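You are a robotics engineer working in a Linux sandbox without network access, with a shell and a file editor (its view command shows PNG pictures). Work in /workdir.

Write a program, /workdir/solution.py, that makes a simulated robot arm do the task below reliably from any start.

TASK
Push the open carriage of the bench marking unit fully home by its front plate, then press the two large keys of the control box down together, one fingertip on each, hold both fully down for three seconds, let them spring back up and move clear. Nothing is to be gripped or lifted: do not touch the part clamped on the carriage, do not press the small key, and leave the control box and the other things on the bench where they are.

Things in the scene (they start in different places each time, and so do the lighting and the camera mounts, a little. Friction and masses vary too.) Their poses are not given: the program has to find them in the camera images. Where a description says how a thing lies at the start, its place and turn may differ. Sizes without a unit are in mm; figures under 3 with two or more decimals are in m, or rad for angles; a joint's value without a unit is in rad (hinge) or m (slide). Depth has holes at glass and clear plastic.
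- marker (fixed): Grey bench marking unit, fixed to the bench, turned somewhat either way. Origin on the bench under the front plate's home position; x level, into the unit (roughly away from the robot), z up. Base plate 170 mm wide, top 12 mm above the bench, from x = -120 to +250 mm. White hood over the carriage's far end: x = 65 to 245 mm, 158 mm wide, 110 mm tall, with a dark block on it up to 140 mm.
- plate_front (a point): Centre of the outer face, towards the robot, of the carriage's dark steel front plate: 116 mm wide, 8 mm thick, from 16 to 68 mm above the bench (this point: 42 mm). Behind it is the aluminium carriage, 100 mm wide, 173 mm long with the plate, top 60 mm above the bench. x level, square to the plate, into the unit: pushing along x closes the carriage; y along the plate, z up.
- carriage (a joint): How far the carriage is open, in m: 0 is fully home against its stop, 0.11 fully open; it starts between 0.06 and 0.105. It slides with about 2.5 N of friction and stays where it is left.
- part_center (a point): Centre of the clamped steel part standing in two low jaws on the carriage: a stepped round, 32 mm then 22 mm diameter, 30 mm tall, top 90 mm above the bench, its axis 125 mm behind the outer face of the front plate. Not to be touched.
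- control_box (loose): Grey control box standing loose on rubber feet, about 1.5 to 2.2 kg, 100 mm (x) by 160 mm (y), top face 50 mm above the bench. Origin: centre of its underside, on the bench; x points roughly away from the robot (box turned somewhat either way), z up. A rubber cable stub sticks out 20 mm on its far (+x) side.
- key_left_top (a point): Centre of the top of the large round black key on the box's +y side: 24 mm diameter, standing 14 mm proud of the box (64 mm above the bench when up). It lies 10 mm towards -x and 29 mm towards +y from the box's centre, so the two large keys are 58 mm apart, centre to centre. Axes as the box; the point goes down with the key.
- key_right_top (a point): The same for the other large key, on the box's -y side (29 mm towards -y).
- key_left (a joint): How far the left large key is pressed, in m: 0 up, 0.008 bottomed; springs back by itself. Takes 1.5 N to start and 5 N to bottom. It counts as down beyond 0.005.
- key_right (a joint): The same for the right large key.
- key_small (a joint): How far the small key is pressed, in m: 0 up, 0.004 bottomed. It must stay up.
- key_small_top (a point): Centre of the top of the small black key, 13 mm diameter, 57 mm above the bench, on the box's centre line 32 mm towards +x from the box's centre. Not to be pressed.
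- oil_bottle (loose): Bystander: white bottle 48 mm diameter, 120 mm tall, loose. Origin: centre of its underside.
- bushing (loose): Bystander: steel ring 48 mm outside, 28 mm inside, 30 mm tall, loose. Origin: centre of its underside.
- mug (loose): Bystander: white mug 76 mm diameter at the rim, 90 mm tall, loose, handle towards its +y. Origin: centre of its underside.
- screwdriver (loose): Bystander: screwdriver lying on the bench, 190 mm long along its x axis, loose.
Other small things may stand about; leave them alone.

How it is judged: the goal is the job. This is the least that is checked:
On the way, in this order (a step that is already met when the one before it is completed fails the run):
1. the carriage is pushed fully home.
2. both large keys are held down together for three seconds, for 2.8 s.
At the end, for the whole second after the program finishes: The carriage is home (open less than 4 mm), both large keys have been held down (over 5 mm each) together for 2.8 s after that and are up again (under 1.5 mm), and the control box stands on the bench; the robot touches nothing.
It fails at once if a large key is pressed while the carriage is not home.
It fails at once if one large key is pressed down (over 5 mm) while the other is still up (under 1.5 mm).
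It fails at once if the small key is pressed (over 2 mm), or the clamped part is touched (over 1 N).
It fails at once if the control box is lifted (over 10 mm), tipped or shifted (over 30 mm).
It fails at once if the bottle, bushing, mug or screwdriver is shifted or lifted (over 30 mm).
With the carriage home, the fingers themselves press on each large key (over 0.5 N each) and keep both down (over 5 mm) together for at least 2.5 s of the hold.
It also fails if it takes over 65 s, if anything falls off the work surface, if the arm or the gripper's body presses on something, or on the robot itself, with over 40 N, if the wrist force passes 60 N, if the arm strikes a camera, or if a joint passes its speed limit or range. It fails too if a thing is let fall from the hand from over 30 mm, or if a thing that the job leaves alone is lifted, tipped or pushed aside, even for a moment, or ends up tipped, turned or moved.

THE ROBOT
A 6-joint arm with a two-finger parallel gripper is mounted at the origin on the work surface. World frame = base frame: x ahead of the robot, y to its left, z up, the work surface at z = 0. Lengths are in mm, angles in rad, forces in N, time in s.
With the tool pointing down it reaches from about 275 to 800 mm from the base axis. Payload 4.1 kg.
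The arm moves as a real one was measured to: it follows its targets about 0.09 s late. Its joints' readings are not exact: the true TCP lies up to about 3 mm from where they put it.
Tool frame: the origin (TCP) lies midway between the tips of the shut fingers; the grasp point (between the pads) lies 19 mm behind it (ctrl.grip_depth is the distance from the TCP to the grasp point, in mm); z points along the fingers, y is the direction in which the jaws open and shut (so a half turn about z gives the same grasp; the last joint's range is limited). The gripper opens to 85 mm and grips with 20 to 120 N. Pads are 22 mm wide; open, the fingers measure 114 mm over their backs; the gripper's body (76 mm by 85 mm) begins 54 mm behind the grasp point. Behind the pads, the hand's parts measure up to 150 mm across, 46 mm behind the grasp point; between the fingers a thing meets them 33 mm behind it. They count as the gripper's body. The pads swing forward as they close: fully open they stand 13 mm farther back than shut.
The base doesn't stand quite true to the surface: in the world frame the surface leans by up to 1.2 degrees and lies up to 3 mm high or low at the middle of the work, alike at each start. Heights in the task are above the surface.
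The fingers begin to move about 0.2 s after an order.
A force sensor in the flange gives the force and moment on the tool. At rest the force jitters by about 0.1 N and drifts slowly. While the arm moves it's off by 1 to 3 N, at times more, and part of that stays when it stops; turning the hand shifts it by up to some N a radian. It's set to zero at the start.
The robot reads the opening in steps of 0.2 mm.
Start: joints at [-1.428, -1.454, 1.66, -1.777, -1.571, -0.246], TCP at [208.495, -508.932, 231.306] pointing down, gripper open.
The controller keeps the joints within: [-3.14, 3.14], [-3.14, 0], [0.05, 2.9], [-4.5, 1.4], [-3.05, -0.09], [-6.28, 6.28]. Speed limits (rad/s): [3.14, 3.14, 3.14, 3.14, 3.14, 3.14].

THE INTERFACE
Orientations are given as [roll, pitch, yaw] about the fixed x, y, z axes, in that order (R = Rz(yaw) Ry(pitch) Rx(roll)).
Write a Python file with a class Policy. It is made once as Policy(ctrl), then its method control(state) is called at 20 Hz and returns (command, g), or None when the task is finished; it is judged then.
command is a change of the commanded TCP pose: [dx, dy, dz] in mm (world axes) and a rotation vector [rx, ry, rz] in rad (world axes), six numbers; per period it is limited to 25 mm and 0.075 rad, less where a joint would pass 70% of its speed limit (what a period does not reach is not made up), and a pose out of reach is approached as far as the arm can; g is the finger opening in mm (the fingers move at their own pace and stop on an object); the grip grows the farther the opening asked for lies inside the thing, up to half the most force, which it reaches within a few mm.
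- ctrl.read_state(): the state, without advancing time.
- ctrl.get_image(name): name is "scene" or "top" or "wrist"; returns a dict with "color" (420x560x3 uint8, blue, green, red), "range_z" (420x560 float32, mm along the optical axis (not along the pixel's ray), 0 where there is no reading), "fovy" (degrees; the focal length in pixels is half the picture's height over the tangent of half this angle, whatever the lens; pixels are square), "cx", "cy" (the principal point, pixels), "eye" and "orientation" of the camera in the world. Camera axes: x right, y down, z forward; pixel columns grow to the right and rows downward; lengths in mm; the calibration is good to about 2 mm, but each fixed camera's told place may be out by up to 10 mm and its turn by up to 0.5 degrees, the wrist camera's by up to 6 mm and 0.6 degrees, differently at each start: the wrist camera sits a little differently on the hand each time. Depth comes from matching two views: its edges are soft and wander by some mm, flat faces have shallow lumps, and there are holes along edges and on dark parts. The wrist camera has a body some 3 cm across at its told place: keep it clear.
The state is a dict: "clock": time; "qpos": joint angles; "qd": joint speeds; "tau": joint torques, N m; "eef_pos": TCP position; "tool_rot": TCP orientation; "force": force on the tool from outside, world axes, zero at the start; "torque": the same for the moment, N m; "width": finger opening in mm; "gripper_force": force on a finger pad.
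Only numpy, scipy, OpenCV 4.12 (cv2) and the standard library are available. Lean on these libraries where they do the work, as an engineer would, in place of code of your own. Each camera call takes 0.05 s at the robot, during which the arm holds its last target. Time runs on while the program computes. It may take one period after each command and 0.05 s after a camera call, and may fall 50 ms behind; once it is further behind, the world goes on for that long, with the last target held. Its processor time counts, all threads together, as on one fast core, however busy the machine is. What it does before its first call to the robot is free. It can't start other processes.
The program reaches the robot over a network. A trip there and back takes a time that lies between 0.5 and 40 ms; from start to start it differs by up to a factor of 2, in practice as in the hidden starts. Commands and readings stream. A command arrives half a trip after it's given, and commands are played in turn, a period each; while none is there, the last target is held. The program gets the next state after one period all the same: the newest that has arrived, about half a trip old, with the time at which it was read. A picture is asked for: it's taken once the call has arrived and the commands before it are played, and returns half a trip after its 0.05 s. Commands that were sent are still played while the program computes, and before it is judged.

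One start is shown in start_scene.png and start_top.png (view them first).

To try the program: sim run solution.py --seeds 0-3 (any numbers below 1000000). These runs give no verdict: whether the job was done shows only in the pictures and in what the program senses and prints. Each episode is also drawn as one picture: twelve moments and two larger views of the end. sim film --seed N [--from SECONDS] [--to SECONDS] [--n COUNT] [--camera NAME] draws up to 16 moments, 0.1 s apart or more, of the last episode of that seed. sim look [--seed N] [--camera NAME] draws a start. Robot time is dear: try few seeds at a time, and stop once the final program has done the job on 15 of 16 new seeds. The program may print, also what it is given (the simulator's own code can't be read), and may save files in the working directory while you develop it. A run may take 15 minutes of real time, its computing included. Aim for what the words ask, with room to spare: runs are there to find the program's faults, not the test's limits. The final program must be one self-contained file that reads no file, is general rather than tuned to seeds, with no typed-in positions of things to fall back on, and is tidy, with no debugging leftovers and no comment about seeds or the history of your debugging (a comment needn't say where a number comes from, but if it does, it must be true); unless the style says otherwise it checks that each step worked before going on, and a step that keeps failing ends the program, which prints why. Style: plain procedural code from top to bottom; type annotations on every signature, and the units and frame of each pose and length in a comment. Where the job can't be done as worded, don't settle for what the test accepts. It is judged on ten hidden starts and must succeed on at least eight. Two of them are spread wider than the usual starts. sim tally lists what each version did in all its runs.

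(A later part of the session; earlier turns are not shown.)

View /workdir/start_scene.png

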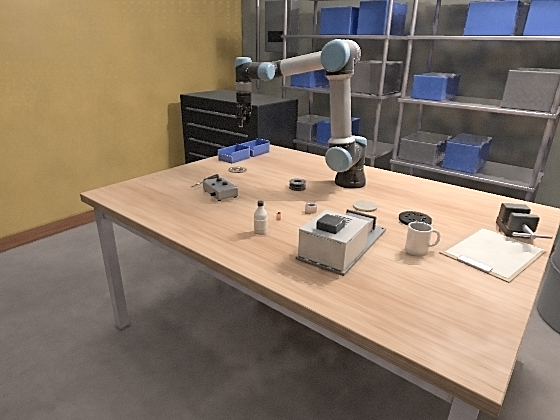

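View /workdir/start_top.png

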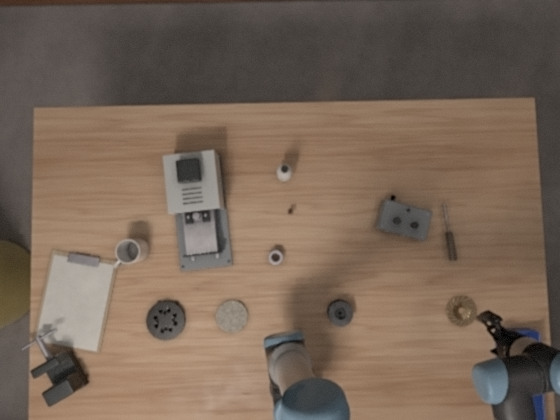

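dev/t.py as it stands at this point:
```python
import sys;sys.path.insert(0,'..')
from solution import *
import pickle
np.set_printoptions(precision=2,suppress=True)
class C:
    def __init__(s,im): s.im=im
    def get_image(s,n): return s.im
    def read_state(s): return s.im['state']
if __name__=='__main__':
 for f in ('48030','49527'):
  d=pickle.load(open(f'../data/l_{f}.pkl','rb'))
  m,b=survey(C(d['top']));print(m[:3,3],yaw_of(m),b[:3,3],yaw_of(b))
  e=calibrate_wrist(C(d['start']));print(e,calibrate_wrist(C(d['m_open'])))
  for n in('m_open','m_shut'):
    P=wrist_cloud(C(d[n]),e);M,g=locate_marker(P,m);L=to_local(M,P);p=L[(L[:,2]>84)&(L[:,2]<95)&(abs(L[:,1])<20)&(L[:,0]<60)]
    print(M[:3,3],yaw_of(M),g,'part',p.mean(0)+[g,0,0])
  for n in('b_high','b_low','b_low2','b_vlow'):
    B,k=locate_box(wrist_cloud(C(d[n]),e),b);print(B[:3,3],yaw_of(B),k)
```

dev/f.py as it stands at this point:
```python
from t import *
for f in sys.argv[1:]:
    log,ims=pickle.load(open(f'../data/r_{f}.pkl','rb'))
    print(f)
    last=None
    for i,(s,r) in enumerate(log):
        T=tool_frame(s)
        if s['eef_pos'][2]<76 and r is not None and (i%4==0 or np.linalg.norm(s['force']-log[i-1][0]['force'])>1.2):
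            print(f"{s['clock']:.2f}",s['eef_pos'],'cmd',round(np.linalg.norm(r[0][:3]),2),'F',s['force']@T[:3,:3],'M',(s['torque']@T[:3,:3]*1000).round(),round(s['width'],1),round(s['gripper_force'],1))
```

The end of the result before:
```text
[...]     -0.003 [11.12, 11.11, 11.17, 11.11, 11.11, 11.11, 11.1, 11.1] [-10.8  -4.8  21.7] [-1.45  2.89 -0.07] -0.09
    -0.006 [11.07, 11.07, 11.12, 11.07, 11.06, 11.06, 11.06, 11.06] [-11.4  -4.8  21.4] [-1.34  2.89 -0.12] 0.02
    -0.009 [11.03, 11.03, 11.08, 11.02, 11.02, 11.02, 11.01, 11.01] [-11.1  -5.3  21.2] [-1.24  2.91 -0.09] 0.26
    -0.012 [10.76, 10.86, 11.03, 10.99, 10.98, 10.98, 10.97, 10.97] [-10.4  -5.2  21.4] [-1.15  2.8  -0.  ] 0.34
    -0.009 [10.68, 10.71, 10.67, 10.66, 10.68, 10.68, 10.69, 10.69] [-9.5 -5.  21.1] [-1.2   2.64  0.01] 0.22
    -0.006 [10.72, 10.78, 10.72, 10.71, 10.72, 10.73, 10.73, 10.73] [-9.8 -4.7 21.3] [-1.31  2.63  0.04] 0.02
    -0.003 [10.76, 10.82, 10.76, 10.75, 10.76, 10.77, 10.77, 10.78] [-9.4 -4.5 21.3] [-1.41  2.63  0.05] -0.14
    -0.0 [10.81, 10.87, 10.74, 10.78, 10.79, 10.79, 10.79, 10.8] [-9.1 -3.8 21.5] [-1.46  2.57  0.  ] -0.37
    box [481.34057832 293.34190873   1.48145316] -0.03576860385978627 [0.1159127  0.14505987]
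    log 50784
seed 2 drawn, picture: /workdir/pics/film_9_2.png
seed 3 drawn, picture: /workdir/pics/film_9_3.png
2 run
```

```bash
cd /workdir; cat > solution.py <<'E'
"""Push the marking unit's carriage home, then hold down both large keys of the control box.

Lengths are in mm, angles in rad, forces in N, times in s.
Frames:
  world   the robot's base frame.
  tool    origin at the TCP, z along the fingers, y along the jaws' travel.
  marker  origin on the bench under the front plate's home position, x into the unit, z up.
  box     origin on the bench under the box's centre, x towards the small key, z up.
A frame's pose is a 4x4 matrix that takes its coordinates (mm) to world coordinates (mm).
Whatever takes robot time is a generator that yields one (command, finger opening) per period.
"""
from typing import Any, Callable, Generator

import cv2
import numpy as np
from numpy.typing import ArrayLike
from scipy.spatial.transform import Rotation

Command = tuple[np.ndarray, float]  # TCP step (mm and rad, world), finger opening (mm)
Steps = Generator[Command, None, None]

PERIOD = 0.05  # s
SETTLE_TIME = 0.35  # s for the arm to reach its last target
HOLD_TIME = 3.1  # s with both keys on their stops
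ATTEMPTS = 3  # tries of a step before the program gives up

# Hand: mm, tool frame.
PAD_HALF_WIDTH = 11.0  # along x
TIP_THICKNESS = 7.5  # along y
SHUT, OPEN = 0.0, 85.0  # finger openings

# Marking unit: mm, marker frame.
HOOD_SIZE = (180.0, 158.0)  # along x, along y
HOOD_FRONT = 65.0  # x
CARRIAGE_WIDTH = 100.0  # along y
HOME_TOLERANCE = 2.5  # largest measured gap along x that counts as home

# Control box: mm, box frame.
BOX_SIZE = (100.0, 160.0)  # along x, along y
KEY_X = -10.0  # x of both large keys
KEY_SPACING = 58.0  # along y, centre to centre
KEY_TOP = 64.0  # z of a large key that is up
KEY_PROUD = 14.0  # along z, above the lid
KEY_STROKE = 8.0  # along z
KEY_OPENING = KEY_SPACING - TIP_THICKNESS  # finger opening that centres a tip on each key

# TCP heights: mm above the bench.
TRAVEL_HEIGHT = 230.0
PUSH_HEIGHT = 44.0

# TCP places for the wrist camera's looks.
MARKER_VIEW = (-45.0, 0.0, TRAVEL_HEIGHT)  # mm, marker frame
BOX_VIEW = (-25.0, 0.0, TRAVEL_HEIGHT)  # mm, box frame
KEY_VIEW = (-15.0, 0.0, 125.0)  # mm, box frame

# Speeds: mm/s.
TRAVEL_SPEED = 350.0
APPROACH_SPEED = 120.0
PUSH_SPEED = 40.0
CREEP_SPEED = 4.0
TURN_SPEED = 1.0  # rad/s

# Forces: N.
TOUCH_FORCE = 0.4  # on the pads: first contact
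KEY_START_FORCE, KEY_END_FORCE = 1.5, 5.0  # one key's spring at the ends of its stroke
STOP_FORCE = 12.0  # at the wrist: the carriage is against its stop
PRESS_FORCE = 18.0  # at the wrist: well above the two key springs together
BUMP_FORCE = 20.0  # at the wrist: a collision where the way should be free


class StepFailed(Exception):
    """A step did not work; the message says why."""


# ---------------------------------------------------------------- geometry

def make_frame(bench: np.ndarray, xy: np.ndarray, yaw: float) -> np.ndarray:
    """Pose (mm, world) of a frame standing on the bench at xy (mm, world), turned by yaw (rad)."""
    z_axis = np.r_[-bench[:2], 1.0]  # world
    z_axis /= np.linalg.norm(z_axis)
    y_axis = np.cross(z_axis, [np.cos(yaw), np.sin(yaw), 0.0])  # world
    y_axis /= np.linalg.norm(y_axis)
    origin = np.r_[xy, bench @ np.r_[xy, 1.0]]  # mm, world
    return np.vstack([np.c_[np.cross(y_axis, z_axis), y_axis, z_axis, origin], [0, 0, 0, 1]])


def tool_frame(state: dict) -> np.ndarray:
    """Pose (mm, world) of the tool frame."""
    axes = Rotation.from_euler("xyz", state["tool_rot"]).as_matrix()  # world
    return np.vstack([np.c_[axes, state["eef_pos"]], [0, 0, 0, 1]])


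def to_world(frame: np.ndarray, points: ArrayLike) -> np.ndarray:
    """Points (mm, given frame) as points (mm, world)."""
    return np.asarray(points) @ frame[:3, :3].T + frame[:3, 3]


def to_local(frame: np.ndarray, points: np.ndarray) -> np.ndarray:
    """Points (mm, world) as points (mm, given frame)."""
    return (points - frame[:3, 3]) @ frame[:3, :3]


def yaw_of(frame: np.ndarray) -> float:
    """Heading (rad, world) of a frame's x axis."""
    return float(np.arctan2(frame[1, 0], frame[0, 0]))


# ---------------------------------------------------------------- seeing

def point_cloud(image: dict) -> np.ndarray:
    """The valid depth pixels of a picture as points (mm, world)."""
    depth = image["range_z"]  # mm along the optical axis
    focal = 0.5 * depth.shape[0] / np.tan(np.radians(image["fovy"]) / 2)  # pixels
    rows, cols = np.nonzero(depth > 0)
    rays = np.c_[(cols - image["cx"]) / focal, (rows - image["cy"]) / focal, np.ones(len(rows))]
    axes = Rotation.from_euler("xyz", image["orientation"]).as_matrix()  # world
    return (rays * depth[rows, cols, None]) @ axes.T + image["eye"]


def measure_camera_error(ctrl: Any) -> np.ndarray:
    """How far (mm, tool frame) the wrist camera misplaces things, from its view of the open pads."""
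    points = point_cloud(ctrl.get_image("wrist"))  # mm, world
    state = ctrl.read_state()
    x, y, z = to_local(tool_frame(state), points).T  # mm, tool frame
    on_pad = (np.abs(z + 35.0) < 9.0) & (np.abs(x) < 22.0) & (np.abs(np.abs(y) - state["width"] / 2) < 16.0)
    plus, minus = on_pad & (y > 0), on_pad & (y < 0)
    if min(plus.sum(), minus.sum()) < 100:
        raise StepFailed("the wrist camera does not see the finger pads")
    inner_plus, inner_minus = np.percentile(y[plus], 20), np.percentile(y[minus], 80)  # mm, tool y
    front = np.percentile(x[on_pad], 90)  # mm, tool x
    if abs(inner_plus - inner_minus - state["width"]) > 5.0:
        raise StepFailed("the pads in the wrist picture do not match the finger opening")
    return np.array([front - PAD_HALF_WIDTH, (inner_plus + inner_minus) / 2, 0.0])


def wrist_cloud(ctrl: Any, camera_error: np.ndarray) -> np.ndarray:
    """Points (mm, world) beyond the fingertips, corrected for camera_error (mm, tool frame)."""
    points = point_cloud(ctrl.get_image("wrist"))  # mm, world
    tool = tool_frame(ctrl.read_state())  # mm, world
    local = to_local(tool, points) - camera_error  # mm, tool frame
    return to_world(tool, local[local[:, 2] > 25.0])


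def fit_bench(points: np.ndarray) -> np.ndarray:
    """The bench as (a, b, c) of z = a x + b y + c (mm, world), from points (mm, world)."""
    low = points[np.abs(points[:, 2]) < 35.0][::7]  # mm, world
    if len(low) < 500:
        raise StepFailed("the bench is not in view")
    design = np.c_[low[:, :2], np.ones(len(low))]
    bench = np.array([0.0, 0.0, np.median(low[:, 2])])
    for tolerance in (12.0, 8.0, 5.0, 4.0, 3.0):  # mm off the plane
        near = np.abs(design @ bench - low[:, 2]) < tolerance
        bench = np.linalg.lstsq(design[near], low[near, 2], rcond=None)[0]
    return bench


def find_block(points: np.ndarray, bench: np.ndarray, heights: tuple[float, float],
               size: tuple[float, float], name: str) -> np.ndarray:
    """Pose (mm, world) of the middle of a block's footprint, from points (mm, world).

    Its top lies between heights (mm above the bench) and measures size (mm along its x and y).
    Its x axis is taken in the sense that points away from the robot.
    """
    height = points[:, 2] - points[:, :2] @ bench[:2] - bench[2]  # mm above the bench
    xy = points[(height > heights[0]) & (height < heights[1]), :2]  # mm, world
    if len(xy) == 0:
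        raise StepFailed(f"nothing in view is as tall as the {name}")
    cell = 4.0  # mm
    corner = xy.min(axis=0) - 10 * cell  # mm, world
    index = ((xy - corner) / cell).astype(int)
    mask = np.zeros(index.max(axis=0)[::-1] + 11, np.uint8)
    mask[index[:, 1], index[:, 0]] = 1
    mask = cv2.morphologyEx(mask, cv2.MORPH_CLOSE, np.ones((3, 3), np.uint8))
    # Opening with a 60 mm disc drops slim things, even where they adjoin the block.
    mask = cv2.morphologyEx(mask, cv2.MORPH_OPEN, cv2.getStructuringElement(cv2.MORPH_ELLIPSE, (15, 15)))

    best, least_misfit = None, 20.0  # pose (mm, world), mm
    for outline in cv2.findContours(mask, cv2.RETR_EXTERNAL, cv2.CHAIN_APPROX_SIMPLE)[0]:
        centre, sides, degrees = cv2.minAreaRect(outline)  # in cells
        for ordered, heading in ((sides, degrees), (sides[::-1], degrees + 90)):
            yaw = np.radians((heading + 90) % 180 - 90)  # rad, world
            misfit = np.abs(np.array(ordered) * cell - size).max()  # mm
            if misfit < least_misfit and abs(yaw) < np.radians(75):
                best, least_misfit = make_frame(bench, corner + (np.array(centre) + 0.5) * cell, yaw), misfit
    if best is None:
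        raise StepFailed(f"nothing in view has the size of the {name}")
    return best


def strip_extents(across: np.ndarray, along: np.ndarray, start: float, end: float) -> np.ndarray:
    """Cut points into 5 mm strips from across = start to end (all in mm, marker frame).

    Returns a row for each filled strip: its middle, and the least and greatest value of along.
    """
    rows = []
    for middle in np.arange(start, end, 5.0) + 2.5:
        values = along[np.abs(across - middle) < 2.5]
        if len(values) >= 20:
            rows.append((middle, *np.percentile(values, [0.5, 99.5])))
    if len(rows) < 5:
        raise StepFailed("the marking unit's edges are not in the wrist picture")
    return np.array(rows)


def front_edges(points: np.ndarray, marker: np.ndarray) -> tuple[float, float]:
    """x (mm, marker frame) of the front plate's and the hood's front edges in points (mm, world)."""
    x, y, z = to_local(marker, points).T  # mm, marker frame
    plate = (z > 56.0) & (z < 76.0) & (x > -145.0) & (x < 45.0)
    hood = (z > 101.0) & (z < 120.0) & (x > 15.0) & (x < 130.0)
    plate_x = np.median(strip_extents(y[plate], x[plate], -35.0, 35.0)[:, 1])  # mm, marker frame
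    hood_x = np.median(strip_extents(y[hood], x[hood], -35.0, 35.0)[:, 1])  # mm, marker frame
    return float(plate_x), float(hood_x)


def refine_marker(points: np.ndarray, marker: np.ndarray) -> np.ndarray:
    """A better pose (mm, world) for the marker, from wrist points (mm, world) of its open carriage."""
    bench = fit_bench(points)
    marker = make_frame(bench, marker[:2, 3], yaw_of(marker))  # mm, world
    plate_x, hood_x = front_edges(points, marker)  # mm, marker frame
    x, y, z = to_local(marker, points).T  # mm, marker frame
    carriage = (z > 50.0) & (z < 95.0) & (np.abs(y) < 90.0)
    strips = strip_extents(x[carriage], y[carriage], plate_x + 15.0, hood_x - 15.0)  # mm, marker frame
    strips = strips[np.abs(strips[:, 2] - strips[:, 1] - CARRIAGE_WIDTH) < 10.0]
    if len(strips) < 5:
        raise StepFailed("what lies before the hood is not as wide as the carriage")
    centre_line = np.polyfit(strips[:, 0], strips[:, 1:].mean(axis=1), 1)  # y of x: mm, marker frame
    home_x = hood_x - HOOD_FRONT  # mm, marker frame
    origin = to_world(marker, [home_x, np.polyval(centre_line, home_x), 0.0])  # mm, world
    return make_frame(bench, origin[:2], yaw_of(marker) + np.arctan(centre_line[0]))


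def refine_box(points: np.ndarray, box: np.ndarray) -> np.ndarray:
    """A better pose (mm, world) for the box, from wrist points (mm, world) of its large keys.

    Fails unless both keys stand up at their full height.
    """
    bench = fit_bench(points)
    box = make_frame(bench, box[:2, 3], yaw_of(box))  # mm, world
    local = to_local(box, points)  # mm, box frame
    lid = local[(np.abs(local[:, 0]) < 40.0) & (np.abs(local[:, 1]) < 70.0)]  # mm, box frame
    if len(lid) < 1000:
        raise StepFailed("the control box is not in the wrist picture")
    lid_z = np.median(lid[:, 2])  # mm, box frame
    raised = local[np.abs(local[:, 2] - lid_z - KEY_PROUD) < 5.0]  # mm, box frame

    keys = []  # centres of the left and right key tops: mm, box frame
    for side in (1.0, -1.0):
        centre = np.array([KEY_X, side * KEY_SPACING / 2, 0.0])  # mm, box frame
        for radius in (26.0, 18.0, 15.0):  # mm
            top = raised[np.linalg.norm(raised[:, :2] - centre[:2], axis=1) < radius]  # mm, box frame
            if len(top) < 100:
                raise StepFailed("a large key is not seen standing up")
            centre = np.r_[top[:, :2].mean(axis=0), np.percentile(top[:, 2], 65)]
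        if centre[2] < lid_z + KEY_PROUD - 1.5:
            raise StepFailed("a large key is not fully up")
        keys.append(centre)
    left, right = to_world(box, keys)  # mm, world
    if abs(np.linalg.norm(left - right) - KEY_SPACING) > 4.0:
        raise StepFailed("the two keys seen are not the right distance apart")
    yaw = np.arctan2(right[0] - left[0], left[1] - right[1])  # rad, world
    return make_frame(bench, (left + right)[:2] / 2 - KEY_X * np.array([np.cos(yaw), np.sin(yaw)]), yaw)


# ---------------------------------------------------------------- moving

def wait(seconds: float, opening: float) -> Steps:
    """Hold the arm still with the fingers at opening (mm)."""
    for _ in range(round(seconds / PERIOD)):
        yield np.zeros(6), opening


def move(ctrl: Any, frame: np.ndarray, target: ArrayLike, opening: float, speed: float) -> Steps:
    """Move the TCP to target (mm, given frame), fingers along the frame's -z and tool x along its x.

    The path bends round the robot's base; speed (mm/s) is its peak and opening is in mm.
    """
    state = ctrl.read_state()
    goal = to_world(frame, target)  # mm, world
    goal_axes = Rotation.from_matrix(frame[:3, :3]) * Rotation.from_euler("x", np.pi)  # world
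    turn = (goal_axes * Rotation.from_euler("xyz", state["tool_rot"]).inv()).as_rotvec()  # rad, world
    # Cylindrical world coordinates: radius (mm), bearing (rad), z (mm).
    start, end = (np.array([np.hypot(x, y), np.arctan2(y, x), z]) for x, y, z in (state["eef_pos"], goal))
    length = np.linalg.norm((end - start) * [1.0, max(start[0], end[0]), 1.0])  # mm
    duration = max(0.3, np.pi / 2 * max(length / speed, np.linalg.norm(turn) / TURN_SPEED))  # s
    share = (1 - np.cos(np.linspace(0, np.pi, int(duration / PERIOD) + 2)))[:, None] / 2
    radius, bearing, z = (start + share * (end - start)).T
    path = np.c_[radius * np.cos(bearing), radius * np.sin(bearing), z, share * turn]  # mm and rad, world
    for step in np.diff(path, axis=0):
        if np.linalg.norm(ctrl.read_state()["force"]) > np.linalg.norm(state["force"]) + BUMP_FORCE:
            raise StepFailed("the hand ran into something")
        yield step, opening
    yield from wait(SETTLE_TIME, opening)
    miss = np.linalg.norm(ctrl.read_state()["eef_pos"] - goal)  # mm
    if miss > 4.0:
        raise StepFailed(f"the arm stopped {miss:.0f} mm from its target")


def rest_force(ctrl: Any, opening: float) -> Generator[Command, None, np.ndarray]:
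    """Mean wrist force (N, world) over a short standstill with the fingers at opening (mm)."""
    readings = []
    for _ in range(4):
        yield np.zeros(6), opening
        readings.append(ctrl.read_state()["force"])
    return np.mean(readings, axis=0)


def advance(ctrl: Any, way: np.ndarray, speed: float, opening: float, zero: np.ndarray,
            wrist_limit: float, pad_limit: float = np.inf) -> Generator[Command, None, bool]:
    """Go straight along way (mm, world) at speed (mm/s) with the fingers at opening (mm).

    Stops early and returns True once the opposing wrist force, counted from zero (N, world),
    passes wrist_limit (N) or the pad force passes pad_limit (N).
    """
    length = np.linalg.norm(way)  # mm
    count = int(np.ceil(length / (speed * PERIOD)))
    for _ in range(count):
        state = ctrl.read_state()
        if (zero - state["force"]) @ way / length > wrist_limit or state["gripper_force"] > pad_limit:
            return True
        yield np.r_[way / count, 0.0, 0.0, 0.0], opening
    return False


def rise(ctrl: Any) -> Steps:
    """Go straight up to the travel height, leaving the fingers as they are."""
    state = ctrl.read_state()
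    way = np.array([0.0, 0.0, max(0.0, TRAVEL_HEIGHT - state["eef_pos"][2])])  # mm, world
    yield from advance(ctrl, way, APPROACH_SPEED, state["width"], state["force"], BUMP_FORCE)
    yield from wait(SETTLE_TIME, state["width"])


# ---------------------------------------------------------------- the steps of the job

def survey(ctrl: Any) -> Generator[Command, None, tuple[np.ndarray, np.ndarray, np.ndarray]]:
    """Return rough poses (mm, world) of marker and box, and the wrist camera's error (mm, tool frame)."""
    yield from wait(PERIOD, OPEN)
    points = point_cloud(ctrl.get_image("top"))  # mm, world
    reach = np.hypot(points[:, 0], points[:, 1])  # mm from the base axis
    points = points[(points[:, 0] > 100.0) & (reach > 200.0) & (reach < 1100.0)]
    bench = fit_bench(points)

    hood = find_block(points, bench, (95.0, 160.0), HOOD_SIZE, "marking unit's hood")  # mm, world
    origin = to_world(hood, [-HOOD_FRONT - HOOD_SIZE[0] / 2, 0.0, 0.0])  # mm, world
    marker = make_frame(bench, origin[:2], yaw_of(hood))  # mm, world

    x, y, _ = to_local(marker, points).T  # mm, marker frame
    on_marker = (x > -130.0) & (x < 260.0) & (np.abs(y) < 95.0)
    box = find_block(points[~on_marker], bench, (32.0, 75.0), BOX_SIZE, "control box")  # mm, world
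    return marker, box, measure_camera_error(ctrl)


def find_marker(ctrl: Any, marker: np.ndarray, camera_error: np.ndarray) -> Generator[Command, None, np.ndarray]:
    """Look down on the marker's rough pose (mm, world) and return its exact pose (mm, world)."""
    yield from move(ctrl, marker, MARKER_VIEW, OPEN, TRAVEL_SPEED)
    points = wrist_cloud(ctrl, camera_error)  # mm, world
    return refine_marker(points, refine_marker(points, marker))


def measure_gap(ctrl: Any, marker: np.ndarray, camera_error: np.ndarray) -> Generator[Command, None, float]:
    """Look down on the marker (pose: mm, world) and return how far the carriage is open (mm)."""
    yield from move(ctrl, marker, MARKER_VIEW, OPEN, TRAVEL_SPEED)
    plate_x, hood_x = front_edges(wrist_cloud(ctrl, camera_error), marker)  # mm, marker frame
    return hood_x - HOOD_FRONT - plate_x


def close_carriage(ctrl: Any, marker: np.ndarray, camera_error: np.ndarray) -> Steps:
    """Push the carriage of the marker (pose: mm, world) against its stop with the shut fingers."""
    inward, down = marker[:3, 0], -marker[:3, 2]  # unit vectors, world
    standoff = 14.0  # mm between the pads and the plate on the way down
    creep = 9.0  # mm either side of home that are driven slowly
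    drop = 60.0  # mm of the way down that are felt out

    gap = yield from measure_gap(ctrl, marker, camera_error)  # mm
    above_start = [-gap - standoff - PAD_HALF_WIDTH, 0.0, PUSH_HEIGHT + drop]  # mm, marker frame
    yield from move(ctrl, marker, above_start, SHUT, TRAVEL_SPEED)
    zero = yield from rest_force(ctrl, SHUT)  # N, world
    if (yield from advance(ctrl, drop * down, PUSH_SPEED, SHUT, zero, STOP_FORCE, TOUCH_FORCE)):
        raise StepFailed("something is in the way in front of the plate")
    yield from wait(SETTLE_TIME, SHUT)

    zero = yield from rest_force(ctrl, SHUT)
    stopped = yield from advance(ctrl, (standoff + gap - creep) * inward, PUSH_SPEED, SHUT, zero, STOP_FORCE)
    if not stopped:
        stopped = yield from advance(ctrl, 2 * creep * inward, CREEP_SPEED, SHUT, zero, STOP_FORCE)
    yield from wait(SETTLE_TIME, SHUT)
    end_x = to_local(marker, ctrl.read_state()["eef_pos"])[0]  # mm, marker frame
    yield from move(ctrl, marker, [end_x - 20.0, 0.0, PUSH_HEIGHT], SHUT, APPROACH_SPEED)
    if not stopped:
        raise StepFailed("the carriage's stop was not felt")

    yield from move(ctrl, marker, [end_x - 20.0, 0.0, PUSH_HEIGHT + drop], SHUT, TRAVEL_SPEED)
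    gap = yield from measure_gap(ctrl, marker, camera_error)
    if gap > HOME_TOLERANCE:
        raise StepFailed(f"the carriage is still {gap:.1f} mm open")


def find_box(ctrl: Any, box: np.ndarray, camera_error: np.ndarray) -> Generator[Command, None, np.ndarray]:
    """Look down on the box's rough pose (mm, world) and return the pose (mm, world) of its outline."""
    yield from move(ctrl, box, BOX_VIEW, KEY_OPENING, TRAVEL_SPEED)
    points = wrist_cloud(ctrl, camera_error)  # mm, world
    near = np.linalg.norm(points[:, :2] - box[:2, 3], axis=1) < 140.0
    return find_block(points[near], fit_bench(points), (40.0, 75.0), BOX_SIZE, "control box")


def find_keys(ctrl: Any, box: np.ndarray, camera_error: np.ndarray) -> Generator[Command, None, np.ndarray]:
    """Check from close by that both keys of the box (pose: mm, world) are up; return its exact pose."""
    yield from move(ctrl, box, KEY_VIEW, KEY_OPENING, TRAVEL_SPEED)
    return refine_box(wrist_cloud(ctrl, camera_error), box)


def level_on_stops(ctrl: Any, axis: np.ndarray) -> Steps:
    """Roll the hand about axis (unit vector, world) until both pressed keys bear on their stops.

    With one key on its stop a roll changes the pad force; with both it only shifts the load.
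    """
    roll = 0.004  # rad per try
    for _ in range(10):
        before = ctrl.read_state()["gripper_force"]  # N
        yield np.r_[0.0, 0.0, 0.0, roll * axis], KEY_OPENING
        yield from wait(0.25, KEY_OPENING)
        change = ctrl.read_state()["gripper_force"] - before  # N
        if abs(change) < 0.2:
            return
        if change > 0:
            roll = -roll
    raise StepFailed("the keys do not both come onto their stops")


def hold_keys(ctrl: Any, box: np.ndarray, camera_error: np.ndarray) -> Generator[Command, None, np.ndarray]:
    """Press, hold and release both large keys of the box (pose: mm, world); return its exact pose."""
    box = yield from find_keys(ctrl, box, camera_error)  # mm, world
    down = -box[:3, 2]  # unit vector, world
    standoff = 10.0  # mm above the keys
    hover = [KEY_X, 0.0, KEY_TOP + standoff]  # mm, box frame
    yield from move(ctrl, box, hover, KEY_OPENING, APPROACH_SPEED)
    zero = yield from rest_force(ctrl, KEY_OPENING)  # N, world
    search = (2 * standoff + 4.0) * down  # mm, world
    if not (yield from advance(ctrl, search, 1.5 * CREEP_SPEED, KEY_OPENING, zero, PRESS_FORCE, TOUCH_FORCE)):
        raise StepFailed("the fingers did not meet the keys")
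    touch = ctrl.read_state()["eef_pos"]  # mm, world

    # The pad force is the mean of both fingers, so it is halved if only one is on its key.
    yield from advance(ctrl, 1.5 * down, CREEP_SPEED, KEY_OPENING, zero, PRESS_FORCE)
    yield from wait(0.2, KEY_OPENING)
    state = ctrl.read_state()
    depth = (state["eef_pos"] - touch) @ down  # mm
    spring = KEY_START_FORCE + (KEY_END_FORCE - KEY_START_FORCE) * depth / KEY_STROKE  # N
    if not 0.75 * spring < state["gripper_force"] < 1.6 * spring:
        raise StepFailed("the fingers do not feel a key spring each")

    bottomed = yield from advance(ctrl, KEY_STROKE * down, CREEP_SPEED, KEY_OPENING, zero, PRESS_FORCE)
    yield from wait(0.25, KEY_OPENING)
    depth = (ctrl.read_state()["eef_pos"] - touch) @ down
    if not bottomed or abs(depth - KEY_STROKE) > 1.5:
        raise StepFailed(f"the keys did not bottom as they should, after {depth:.1f} mm")
    yield from level_on_stops(ctrl, box[:3, 0])

    for _ in range(round(HOLD_TIME / PERIOD)):
        if ctrl.read_state()["gripper_force"] < KEY_END_FORCE + 1.0:
            raise StepFailed("the keys came off their stops during the hold")
        yield np.zeros(6), KEY_OPENING
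    yield from move(ctrl, box, hover, KEY_OPENING, PUSH_SPEED)
    return box


def attempt(ctrl: Any, name: str, step: Callable[..., Generator], *args: Any) -> Generator[Command, None, Any]:
    """Run a step and return its result; after a failure rise clear and try again, a few times."""
    for number in range(1, ATTEMPTS + 1):
        try:
            return (yield from step(ctrl, *args))
        except StepFailed as failure:
            reason = str(failure)
        print(f"Try {number} at {name} failed: {reason}.")
        yield from rise(ctrl)
    raise StepFailed(f"{name} keeps failing: {reason}")


def job(ctrl: Any) -> Steps:
    """The whole task. marker and box are poses (mm, world); camera_error is in mm, tool frame."""
    try:
        marker, box, camera_error = yield from attempt(ctrl, "surveying the bench", survey)
        marker = yield from attempt(ctrl, "finding the marking unit", find_marker, marker, camera_error)
        yield from attempt(ctrl, "closing the carriage", close_carriage, marker, camera_error)
        box = yield from attempt(ctrl, "finding the control box", find_box, box, camera_error)
        box = yield from attempt(ctrl, "holding the keys", hold_keys, box, camera_error)
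        after = yield from attempt(ctrl, "seeing the keys back up", find_keys, box, camera_error)  # mm, world
    except StepFailed as failure:
        print(f"Stopped: {failure}.")
        return
    yield from rise(ctrl)
    shift = np.linalg.norm(after[:3, 3] - box[:3, 3])  # mm
    print(f"Done: carriage home, both keys held and up again, box within {shift:.1f} mm of where it stood.")


class Policy:
    """Plays the job, one command per control period."""

    def __init__(self, ctrl: Any) -> None:
        self.steps = job(ctrl)

    def control(self, state: dict) -> Command | None:
        return next(self.steps, None)
E
cd dev; cat > t.py <<'E'
import sys;sys.path.insert(0,'..')
from solution import *
import pickle,glob
np.set_printoptions(precision=2,suppress=True,linewidth=200)
class C:
    def __init__(s,ims): s.ims=ims
    def get_image(s,n): s.im=s.ims.pop(0); return s.im
    def read_state(s): return s.im['state']
def run(g):
    try:
        while 1: next(g)
    except StopIteration as e: return e.value
if __name__=='__main__':
 rng=np.random.default_rng(0)
 for f in glob.glob('../data/r_*'):
  log,ims=pickle.load(open(f,'rb'));c=C(list(ims))
  m,b,e=run(survey(c));P=wrist_cloud(c,e);M=refine_marker(P,refine_marker(P,m));print(f,e,M[:3,3],yaw_of(M),front_edges(P,M))
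  out=[]
  for k in range(16):
    a=k*np.pi/8;mm=make_frame(fit_bench(P),M[:2,3]+27*np.array([np.cos(a),np.sin(a)]),yaw_of(M)+rng.choice([-.1,.1]))
    try: N=refine_marker(P,refine_marker(P,mm));out.append(round(float(np.linalg.norm(N[:3,3]-M[:3,3])),1))
    except StepFailed as x: out.append(str(x))
  print(out)
E
python3 t.py; cd ..; cat solution.py dev/tail.py > dev/logged.py; sim run dev/logged.py --seeds 4-7
```

```text
../data/r_48030.pkl [-1.5  -3.89  0.  ] [ 478.18 -230.98    5.99] 0.49252110964136164 (-91.34682415150314, 65.0030752696434)
[0.1, 0.1, 0.0, 0.0, 0.1, 0.1, 0.0, 0.1, 0.0, 0.0, 0.0, 0.1, 0.1, 0.1, 0.1, 0.0]
../data/r_49527.pkl [-4.29  0.89  0.  ] [538.83 217.87  -2.64] -0.15709876517454352 (-101.76744610367487, 65.01523524421827)
[0.0, 0.0, 0.0, 0.0, 0.0, 0.0, 0.0, 0.0, 0.0, 0.0, 0.0, 0.0, 0.0, 0.0, 0.0, 0.0]
../data/r_50784.pkl [0.91 0.39 0.  ] [ 502.48 -202.61    5.51] 0.29988011444790813 (-86.4336936313812, 65.00002943835929)
[0.0, 0.0, 0.0, 0.0, 0.0, 0.1, 0.0, 0.0, 0.0, 0.0, 0.0, 0.0, 0.0, 0.1, 0.1, 0.1]
seed 4: ran (42.57 s, 0.21 s of it while the program computed)
  peaks (forces smoothed over 0.04 s; joint_speed as a share of its limit): {'wrist_N': 25.56, 'joint_speed': 0.27}
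  printed:
    Try 1 at holding the keys failed: the keys did not bottom as they should, after 8.4 mm.
    Try 2 at holding the keys failed: the keys did not bottom as they should, after 8.4 mm.
    Try 3 at holding the keys failed: the keys did not bottom as they should, after 8.5 mm.
    Stopped: holding the keys keeps failing: the keys did not bottom as they should, after 8.5 mm.
    log 48218
seed 5: ran (32.24 s, 0.27 s of it while the program computed)
  peaks (forces smoothed over 0.04 s; joint_speed as a share of its limit): {'wrist_N': 26.42, 'joint_speed': 0.28}
  printed:
    Done: carriage home, both keys held and up again, box within 0.2 mm of where it stood.
    log 49230
seed 6: ran (34.47 s, 0.17 s of it while the program computed)
  peaks (forces smoothed over 0.04 s; joint_speed as a share of its limit): {'wrist_N': 24.35, 'joint_speed': 0.29}
  printed:
    Done: carriage home, both keys held and up again, box within 0.4 mm of where it stood.
    log 51772
seed 7: ran (40.29 s, 0.33 s of it while the program computed)
  peaks (forces smoothed over 0.04 s; joint_speed as a share of its limit): {'wrist_N': 25.14, 'joint_speed': 0.29}
  printed:
    Try 1 at holding the keys failed: the keys did not bottom as they should, after 8.5 mm.
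    Done: carriage home, both keys held and up again, box within 0.3 mm of where it stood.
    log 47604
seed 4 drawn, picture: /workdir/pics/film_13_4.png
seed 5 drawn, picture: /workdir/pics/film_13_5.png
seed 6 drawn, picture: /workdir/pics/film_13_6.png
seed 7 drawn, picture: /workdir/pics/film_13_7.png
4 run
```

```bash
cd /workdir/dev; cat > f.py <<'E'
from t import *
log,ims=pickle.load(open(f'../data/r_{sys.argv[1]}.pkl','rb'))
for s,r in log:
    if float(sys.argv[2])<s['clock']<float(sys.argv[3]) and s['gripper_force']>0: print(f"{s['clock']:.2f}",s['eef_pos'][2].round(2),r[0][2].round(2),s['force'],round(s['gripper_force'],2))
E
python3 f.py 48218 18 30 | head -62
```

```text
24.12 63.87 -0.19 [ 2.44 -1.    1.91] 0.66
24.17 63.69 -0.19 [ 1.36 -0.24  3.33] 1.38
24.22 63.48 -0.19 [ 1.31 -0.34  3.51] 1.46
24.27 63.29 -0.19 [ 1.41 -0.34  3.5 ] 1.54
24.32 63.15 -0.19 [ 1.27 -0.08  4.01] 1.61
24.37 62.94 -0.19 [1.12 0.33 3.99] 1.69
24.42 62.81 -0.19 [0.92 0.15 3.87] 1.76
24.47 62.62 -0.19 [1.35 0.11 4.11] 1.84
24.52 62.44 0.0 [1.08 0.53 3.98] 1.91
24.57 62.26 0.0 [1.14 0.4  4.39] 1.99
24.62 62.13 0.0 [1.08 0.18 4.21] 2.03
24.67 62.12 0.0 [0.96 0.23 4.62] 2.04
24.72 62.13 -0.2 [1.23 0.28 4.7 ] 2.05
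24.77 62.11 -0.2 [1.16 0.33 4.54] 2.05
24.82 62.07 -0.2 [1.09 0.45 4.64] 2.08
24.87 61.9 -0.2 [0.85 0.27 4.39] 2.15
24.92 61.72 -0.2 [0.64 0.53 4.44] 2.22
24.97 61.52 -0.2 [0.6  0.23 4.78] 2.31
25.02 61.34 -0.2 [0.47 0.17 5.27] 2.39
25.07 61.15 -0.2 [0.54 0.61 4.98] 2.47
25.12 60.95 -0.2 [0.69 0.73 5.24] 2.55
25.17 60.76 -0.2 [0.41 0.66 5.61] 2.63
25.22 60.6 -0.2 [0.34 0.83 5.77] 2.71
25.27 60.4 -0.2 [0.45 0.89 5.81] 2.79
25.32 60.19 -0.2 [-0.05  0.75  5.55] 2.87
25.37 60.03 -0.2 [0.01 0.53 6.15] 2.95
25.42 59.83 -0.2 [-0.15  0.82  6.37] 3.03
25.47 59.65 -0.2 [-0.31  0.71  6.45] 3.11
25.52 59.47 -0.2 [-0.07  0.5   6.06] 3.2
25.57 59.26 -0.2 [-0.08  0.7   6.72] 3.28
25.62 59.07 -0.2 [-0.25  1.06  6.7 ] 3.36
25.67 58.88 -0.2 [0.16 0.99 7.14] 3.44
25.72 58.7 -0.2 [-0.    1.21  7.12] 3.52
25.77 58.55 -0.2 [-0.3   1.11  7.48] 3.6
25.82 58.33 -0.2 [-0.1   1.23  7.61] 3.68
25.87 58.15 -0.2 [-0.03  1.4   7.88] 3.76
25.92 57.97 -0.2 [-0.27  1.58  8.42] 3.84
25.97 57.77 -0.2 [-0.1   1.69  8.33] 3.92
26.02 57.56 -0.2 [-0.61  1.89  8.45] 4.0
26.07 57.42 -0.2 [-0.27  1.97  8.33] 4.08
26.12 57.22 -0.2 [-0.55  1.99  8.93] 4.17
26.17 57.03 -0.2 [-0.37  2.    9.13] 4.25
26.22 56.84 -0.2 [-0.64  1.97  8.94] 4.33
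26.27 56.61 -0.2 [-0.47  1.89  9.27] 4.41
26.32 56.41 -0.2 [-0.57  2.07  9.19] 4.49
26.37 56.26 -0.2 [-0.97  2.13  9.08] 4.57
26.42 56.08 -0.2 [-1.07  1.84  9.43] 4.65
26.47 55.89 -0.2 [-1.33  2.17  9.49] 4.73
26.52 55.7 -0.2 [-1.99  2.19 10.65] 5.45
26.57 55.62 -0.2 [-3.09  3.32 13.45] 6.66
26.62 55.58 -0.2 [-4.35  4.   15.67] 7.68
26.67 55.53 -0.2 [-5.14  4.62 17.42] 8.73
26.72 55.48 0.0 [-6.3   5.17 19.87] 9.76
26.77 55.43 0.0 [-6.98  5.86 21.63] 10.78
26.82 55.43 0.0 [-7.66  6.05 22.04] 11.0
26.87 55.42 0.0 [-7.57  6.39 21.75] 10.92
26.92 55.42 0.0 [-7.62  6.07 21.85] 10.88
26.97 55.42 5.82 [-7.5   6.07 21.57] 10.86
27.02 55.47 5.82 [-6.44  5.56 19.97] 10.27
27.07 56.95 5.82 [1.38 0.88 6.99] 4.16
27.12 61.05 5.82 [1.49 0.84 3.34] 2.3
```

```bash
cd /workdir; python3 - <<'E'
s=open('solution.py').read()
s=s.replace("advance(ctrl, KEY_STROKE * down, CREEP","advance(ctrl, 1.5 * KEY_STROKE * down, CREEP").replace("abs(depth - KEY_STROKE) > 1.5","abs(depth - KEY_STROKE) > 2.0")
open('solution.py','w').write(s)
E
cat > dev/audit.py <<'E'
from t import *
import os
for f in sorted(glob.glob('../data/r_*'),key=os.path.getmtime)[-int(sys.argv[1]):]:
    log,ims=pickle.load(open(f,'rb'));c=C(list(ims))
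    if len(ims)!=8: print(f,'images',len(ims));continue
    m,b,e=run(survey(c));P=wrist_cloud(c,e);M=refine_marker(P,refine_marker(P,m))
    g=[(lambda a:a[1]-65-a[0])(front_edges(wrist_cloud(c,e),M)) for _ in range(2)]
    wrist_cloud(c,e);B=refine_box(wrist_cloud(c,e),b);B2=refine_box(wrist_cloud(c,e),B)
    t=np.array([s['clock'] for s,_ in log]);p=np.array([s['gripper_force'] for s,_ in log]);X=np.array([s['eef_pos'] for s,_ in log])
    k=t>ims[6]['state']['clock'];pk=p*k;L=to_local(B,X);Lm=to_local(M,X)
    i0=np.argmax(pk>.4);i1=np.argmax(pk>1.2);held=t[pk>6]
    print(f[8:],'err',e[:2],'M',M[:2,3].round(),round(np.degrees(yaw_of(M))),'B',B[:2,3].round(),round(np.degrees(yaw_of(B))),'rough off',np.linalg.norm(m[:2,3]-M[:2,3]).round(),np.linalg.norm(b[:2,3]-B[:2,3]).round(),
      'gap',np.array(g),'stop x %.1f'%Lm[np.argmax(p*~k),0],'touch z %.1f 2nd +%.1f stroke %.1f held %.1f pad %.1f'%(L[i0,2],L[i0,2]-L[i1,2],L[i0,2]-L[k,2].min(),held[-1]-held[0],np.median(pk[pk>6])),'dyaw %.1f'%np.degrees(yaw_of(B2)-yaw_of(B)))
E
cat solution.py dev/tail.py > dev/logged.py; sim run dev/logged.py --seeds 4-4;sim run dev/logged.py --seeds 7-10; cd dev; python3 audit.py 7
```

```text
seed 4: ran (34.87 s, 0.33 s of it while the program computed)
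  peaks (forces smoothed over 0.04 s; joint_speed as a share of its limit): {'wrist_N': 25.38, 'joint_speed': 0.27}
  printed:
    Done: carriage home, both keys held and up again, box within 0.3 mm of where it stood.
    log 48218
seed 4 drawn, picture: /workdir/pics/film_14_4.png
1 run
seed 7: ran (32.2 s, 0.11 s of it while the program computed)
  peaks (forces smoothed over 0.04 s; joint_speed as a share of its limit): {'wrist_N': 25.29, 'joint_speed': 0.29}
  printed:
    Done: carriage home, both keys held and up again, box within 0.4 mm of where it stood.
    log 47604
seed 8: ran (34.3 s, 0.13 s of it while the program computed)
  peaks (forces smoothed over 0.04 s; joint_speed as a share of its limit): {'wrist_N': 24.6, 'joint_speed': 0.26}
  printed:
    Done: carriage home, both keys held and up again, box within 0.3 mm of where it stood.
    log 51424
seed 9: ran (33.93 s, 0.06 s of it while the program computed)
  peaks (forces smoothed over 0.04 s; joint_speed as a share of its limit): {'wrist_N': 23.34, 'joint_speed': 0.26}
  printed:
    Done: carriage home, both keys held and up again, box within 0.1 mm of where it stood.
    log 49530
seed 10: ran (33.43 s, 0.19 s of it while the program computed)
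  peaks (forces smoothed over 0.04 s; joint_speed as a share of its limit): {'wrist_N': 26.56, 'joint_speed': 0.26}
  printed:
    Done: carriage home, both keys held and up again, box within 0.3 mm of where it stood.
    log 51953
seed 7 drawn, picture: /workdir/pics/film_18_7.png
seed 8 drawn, picture: /workdir/pics/film_18_8.png
seed 9 drawn, picture: /workdir/pics/film_18_9.png
seed 10 drawn, picture: /workdir/pics/film_18_10.png
4 run
r_49230.pkl err [4.56 1.64] M [ 475. -303.] 1 B [486. 273.] -24 rough off 8.0 2.0 gap [99.24  0.29] stop x -11.6 touch z 64.1 2nd +0.0 stroke 8.4 held 3.9 pad 11.7 dyaw 0.2
r_51772.pkl err [0.18 2.03] M [542. 187.] 13 B [ 611. -219.] 13 rough off 11.0 7.0 gap [84.27  0.6 ] stop x -10.5 touch z 56.6 2nd +0.2 stroke 8.5 held 3.9 pad 10.5 dyaw -0.4
r_48218.pkl err [1.89 0.2 ] M [613. 284.] -11 B [ 610. -309.] -2 rough off 6.0 13.0 gap [81.96 -0.64] stop x -10.0 touch z 65.6 2nd +0.2 stroke 8.5 held 3.9 pad 10.8 dyaw -0.0
r_47604.pkl err [ 0.17 -1.62] M [ 515. -293.] -34 B [638. 209.] 6 rough off 2.0 5.0 gap [83.62  0.2 ] stop x -10.7 touch z 59.9 2nd +0.2 stroke 8.5 held 3.9 pad 11.0 dyaw -0.5
r_51953.pkl err [-3.   -3.48] M [557. 179.] -5 B [ 526. -360.] -6 rough off 4.0 6.0 gap [74.55  0.33] stop x -11.0 touch z 64.1 2nd +0.2 stroke 8.5 held 3.9 pad 11.5 dyaw -0.3
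r_51424.pkl err [-0.97 -2.13] M [525. 206.] -3 B [ 603. -201.] 14 rough off 5.0 7.0 gap [67.23 -0.3 ] stop x -10.2 touch z 58.4 2nd +0.2 stroke 8.4 held 4.2 pad 10.3 dyaw -0.4
r_49530.pkl err [0.52 2.39] M [ 499. -300.] 21 B [607. 291.] 17 rough off 13.0 8.0 gap [100.24   0.47] stop x -12.3 touch z 57.6 2nd +0.0 stroke 8.3 held 3.9 pad 9.9 dyaw -0.5
```

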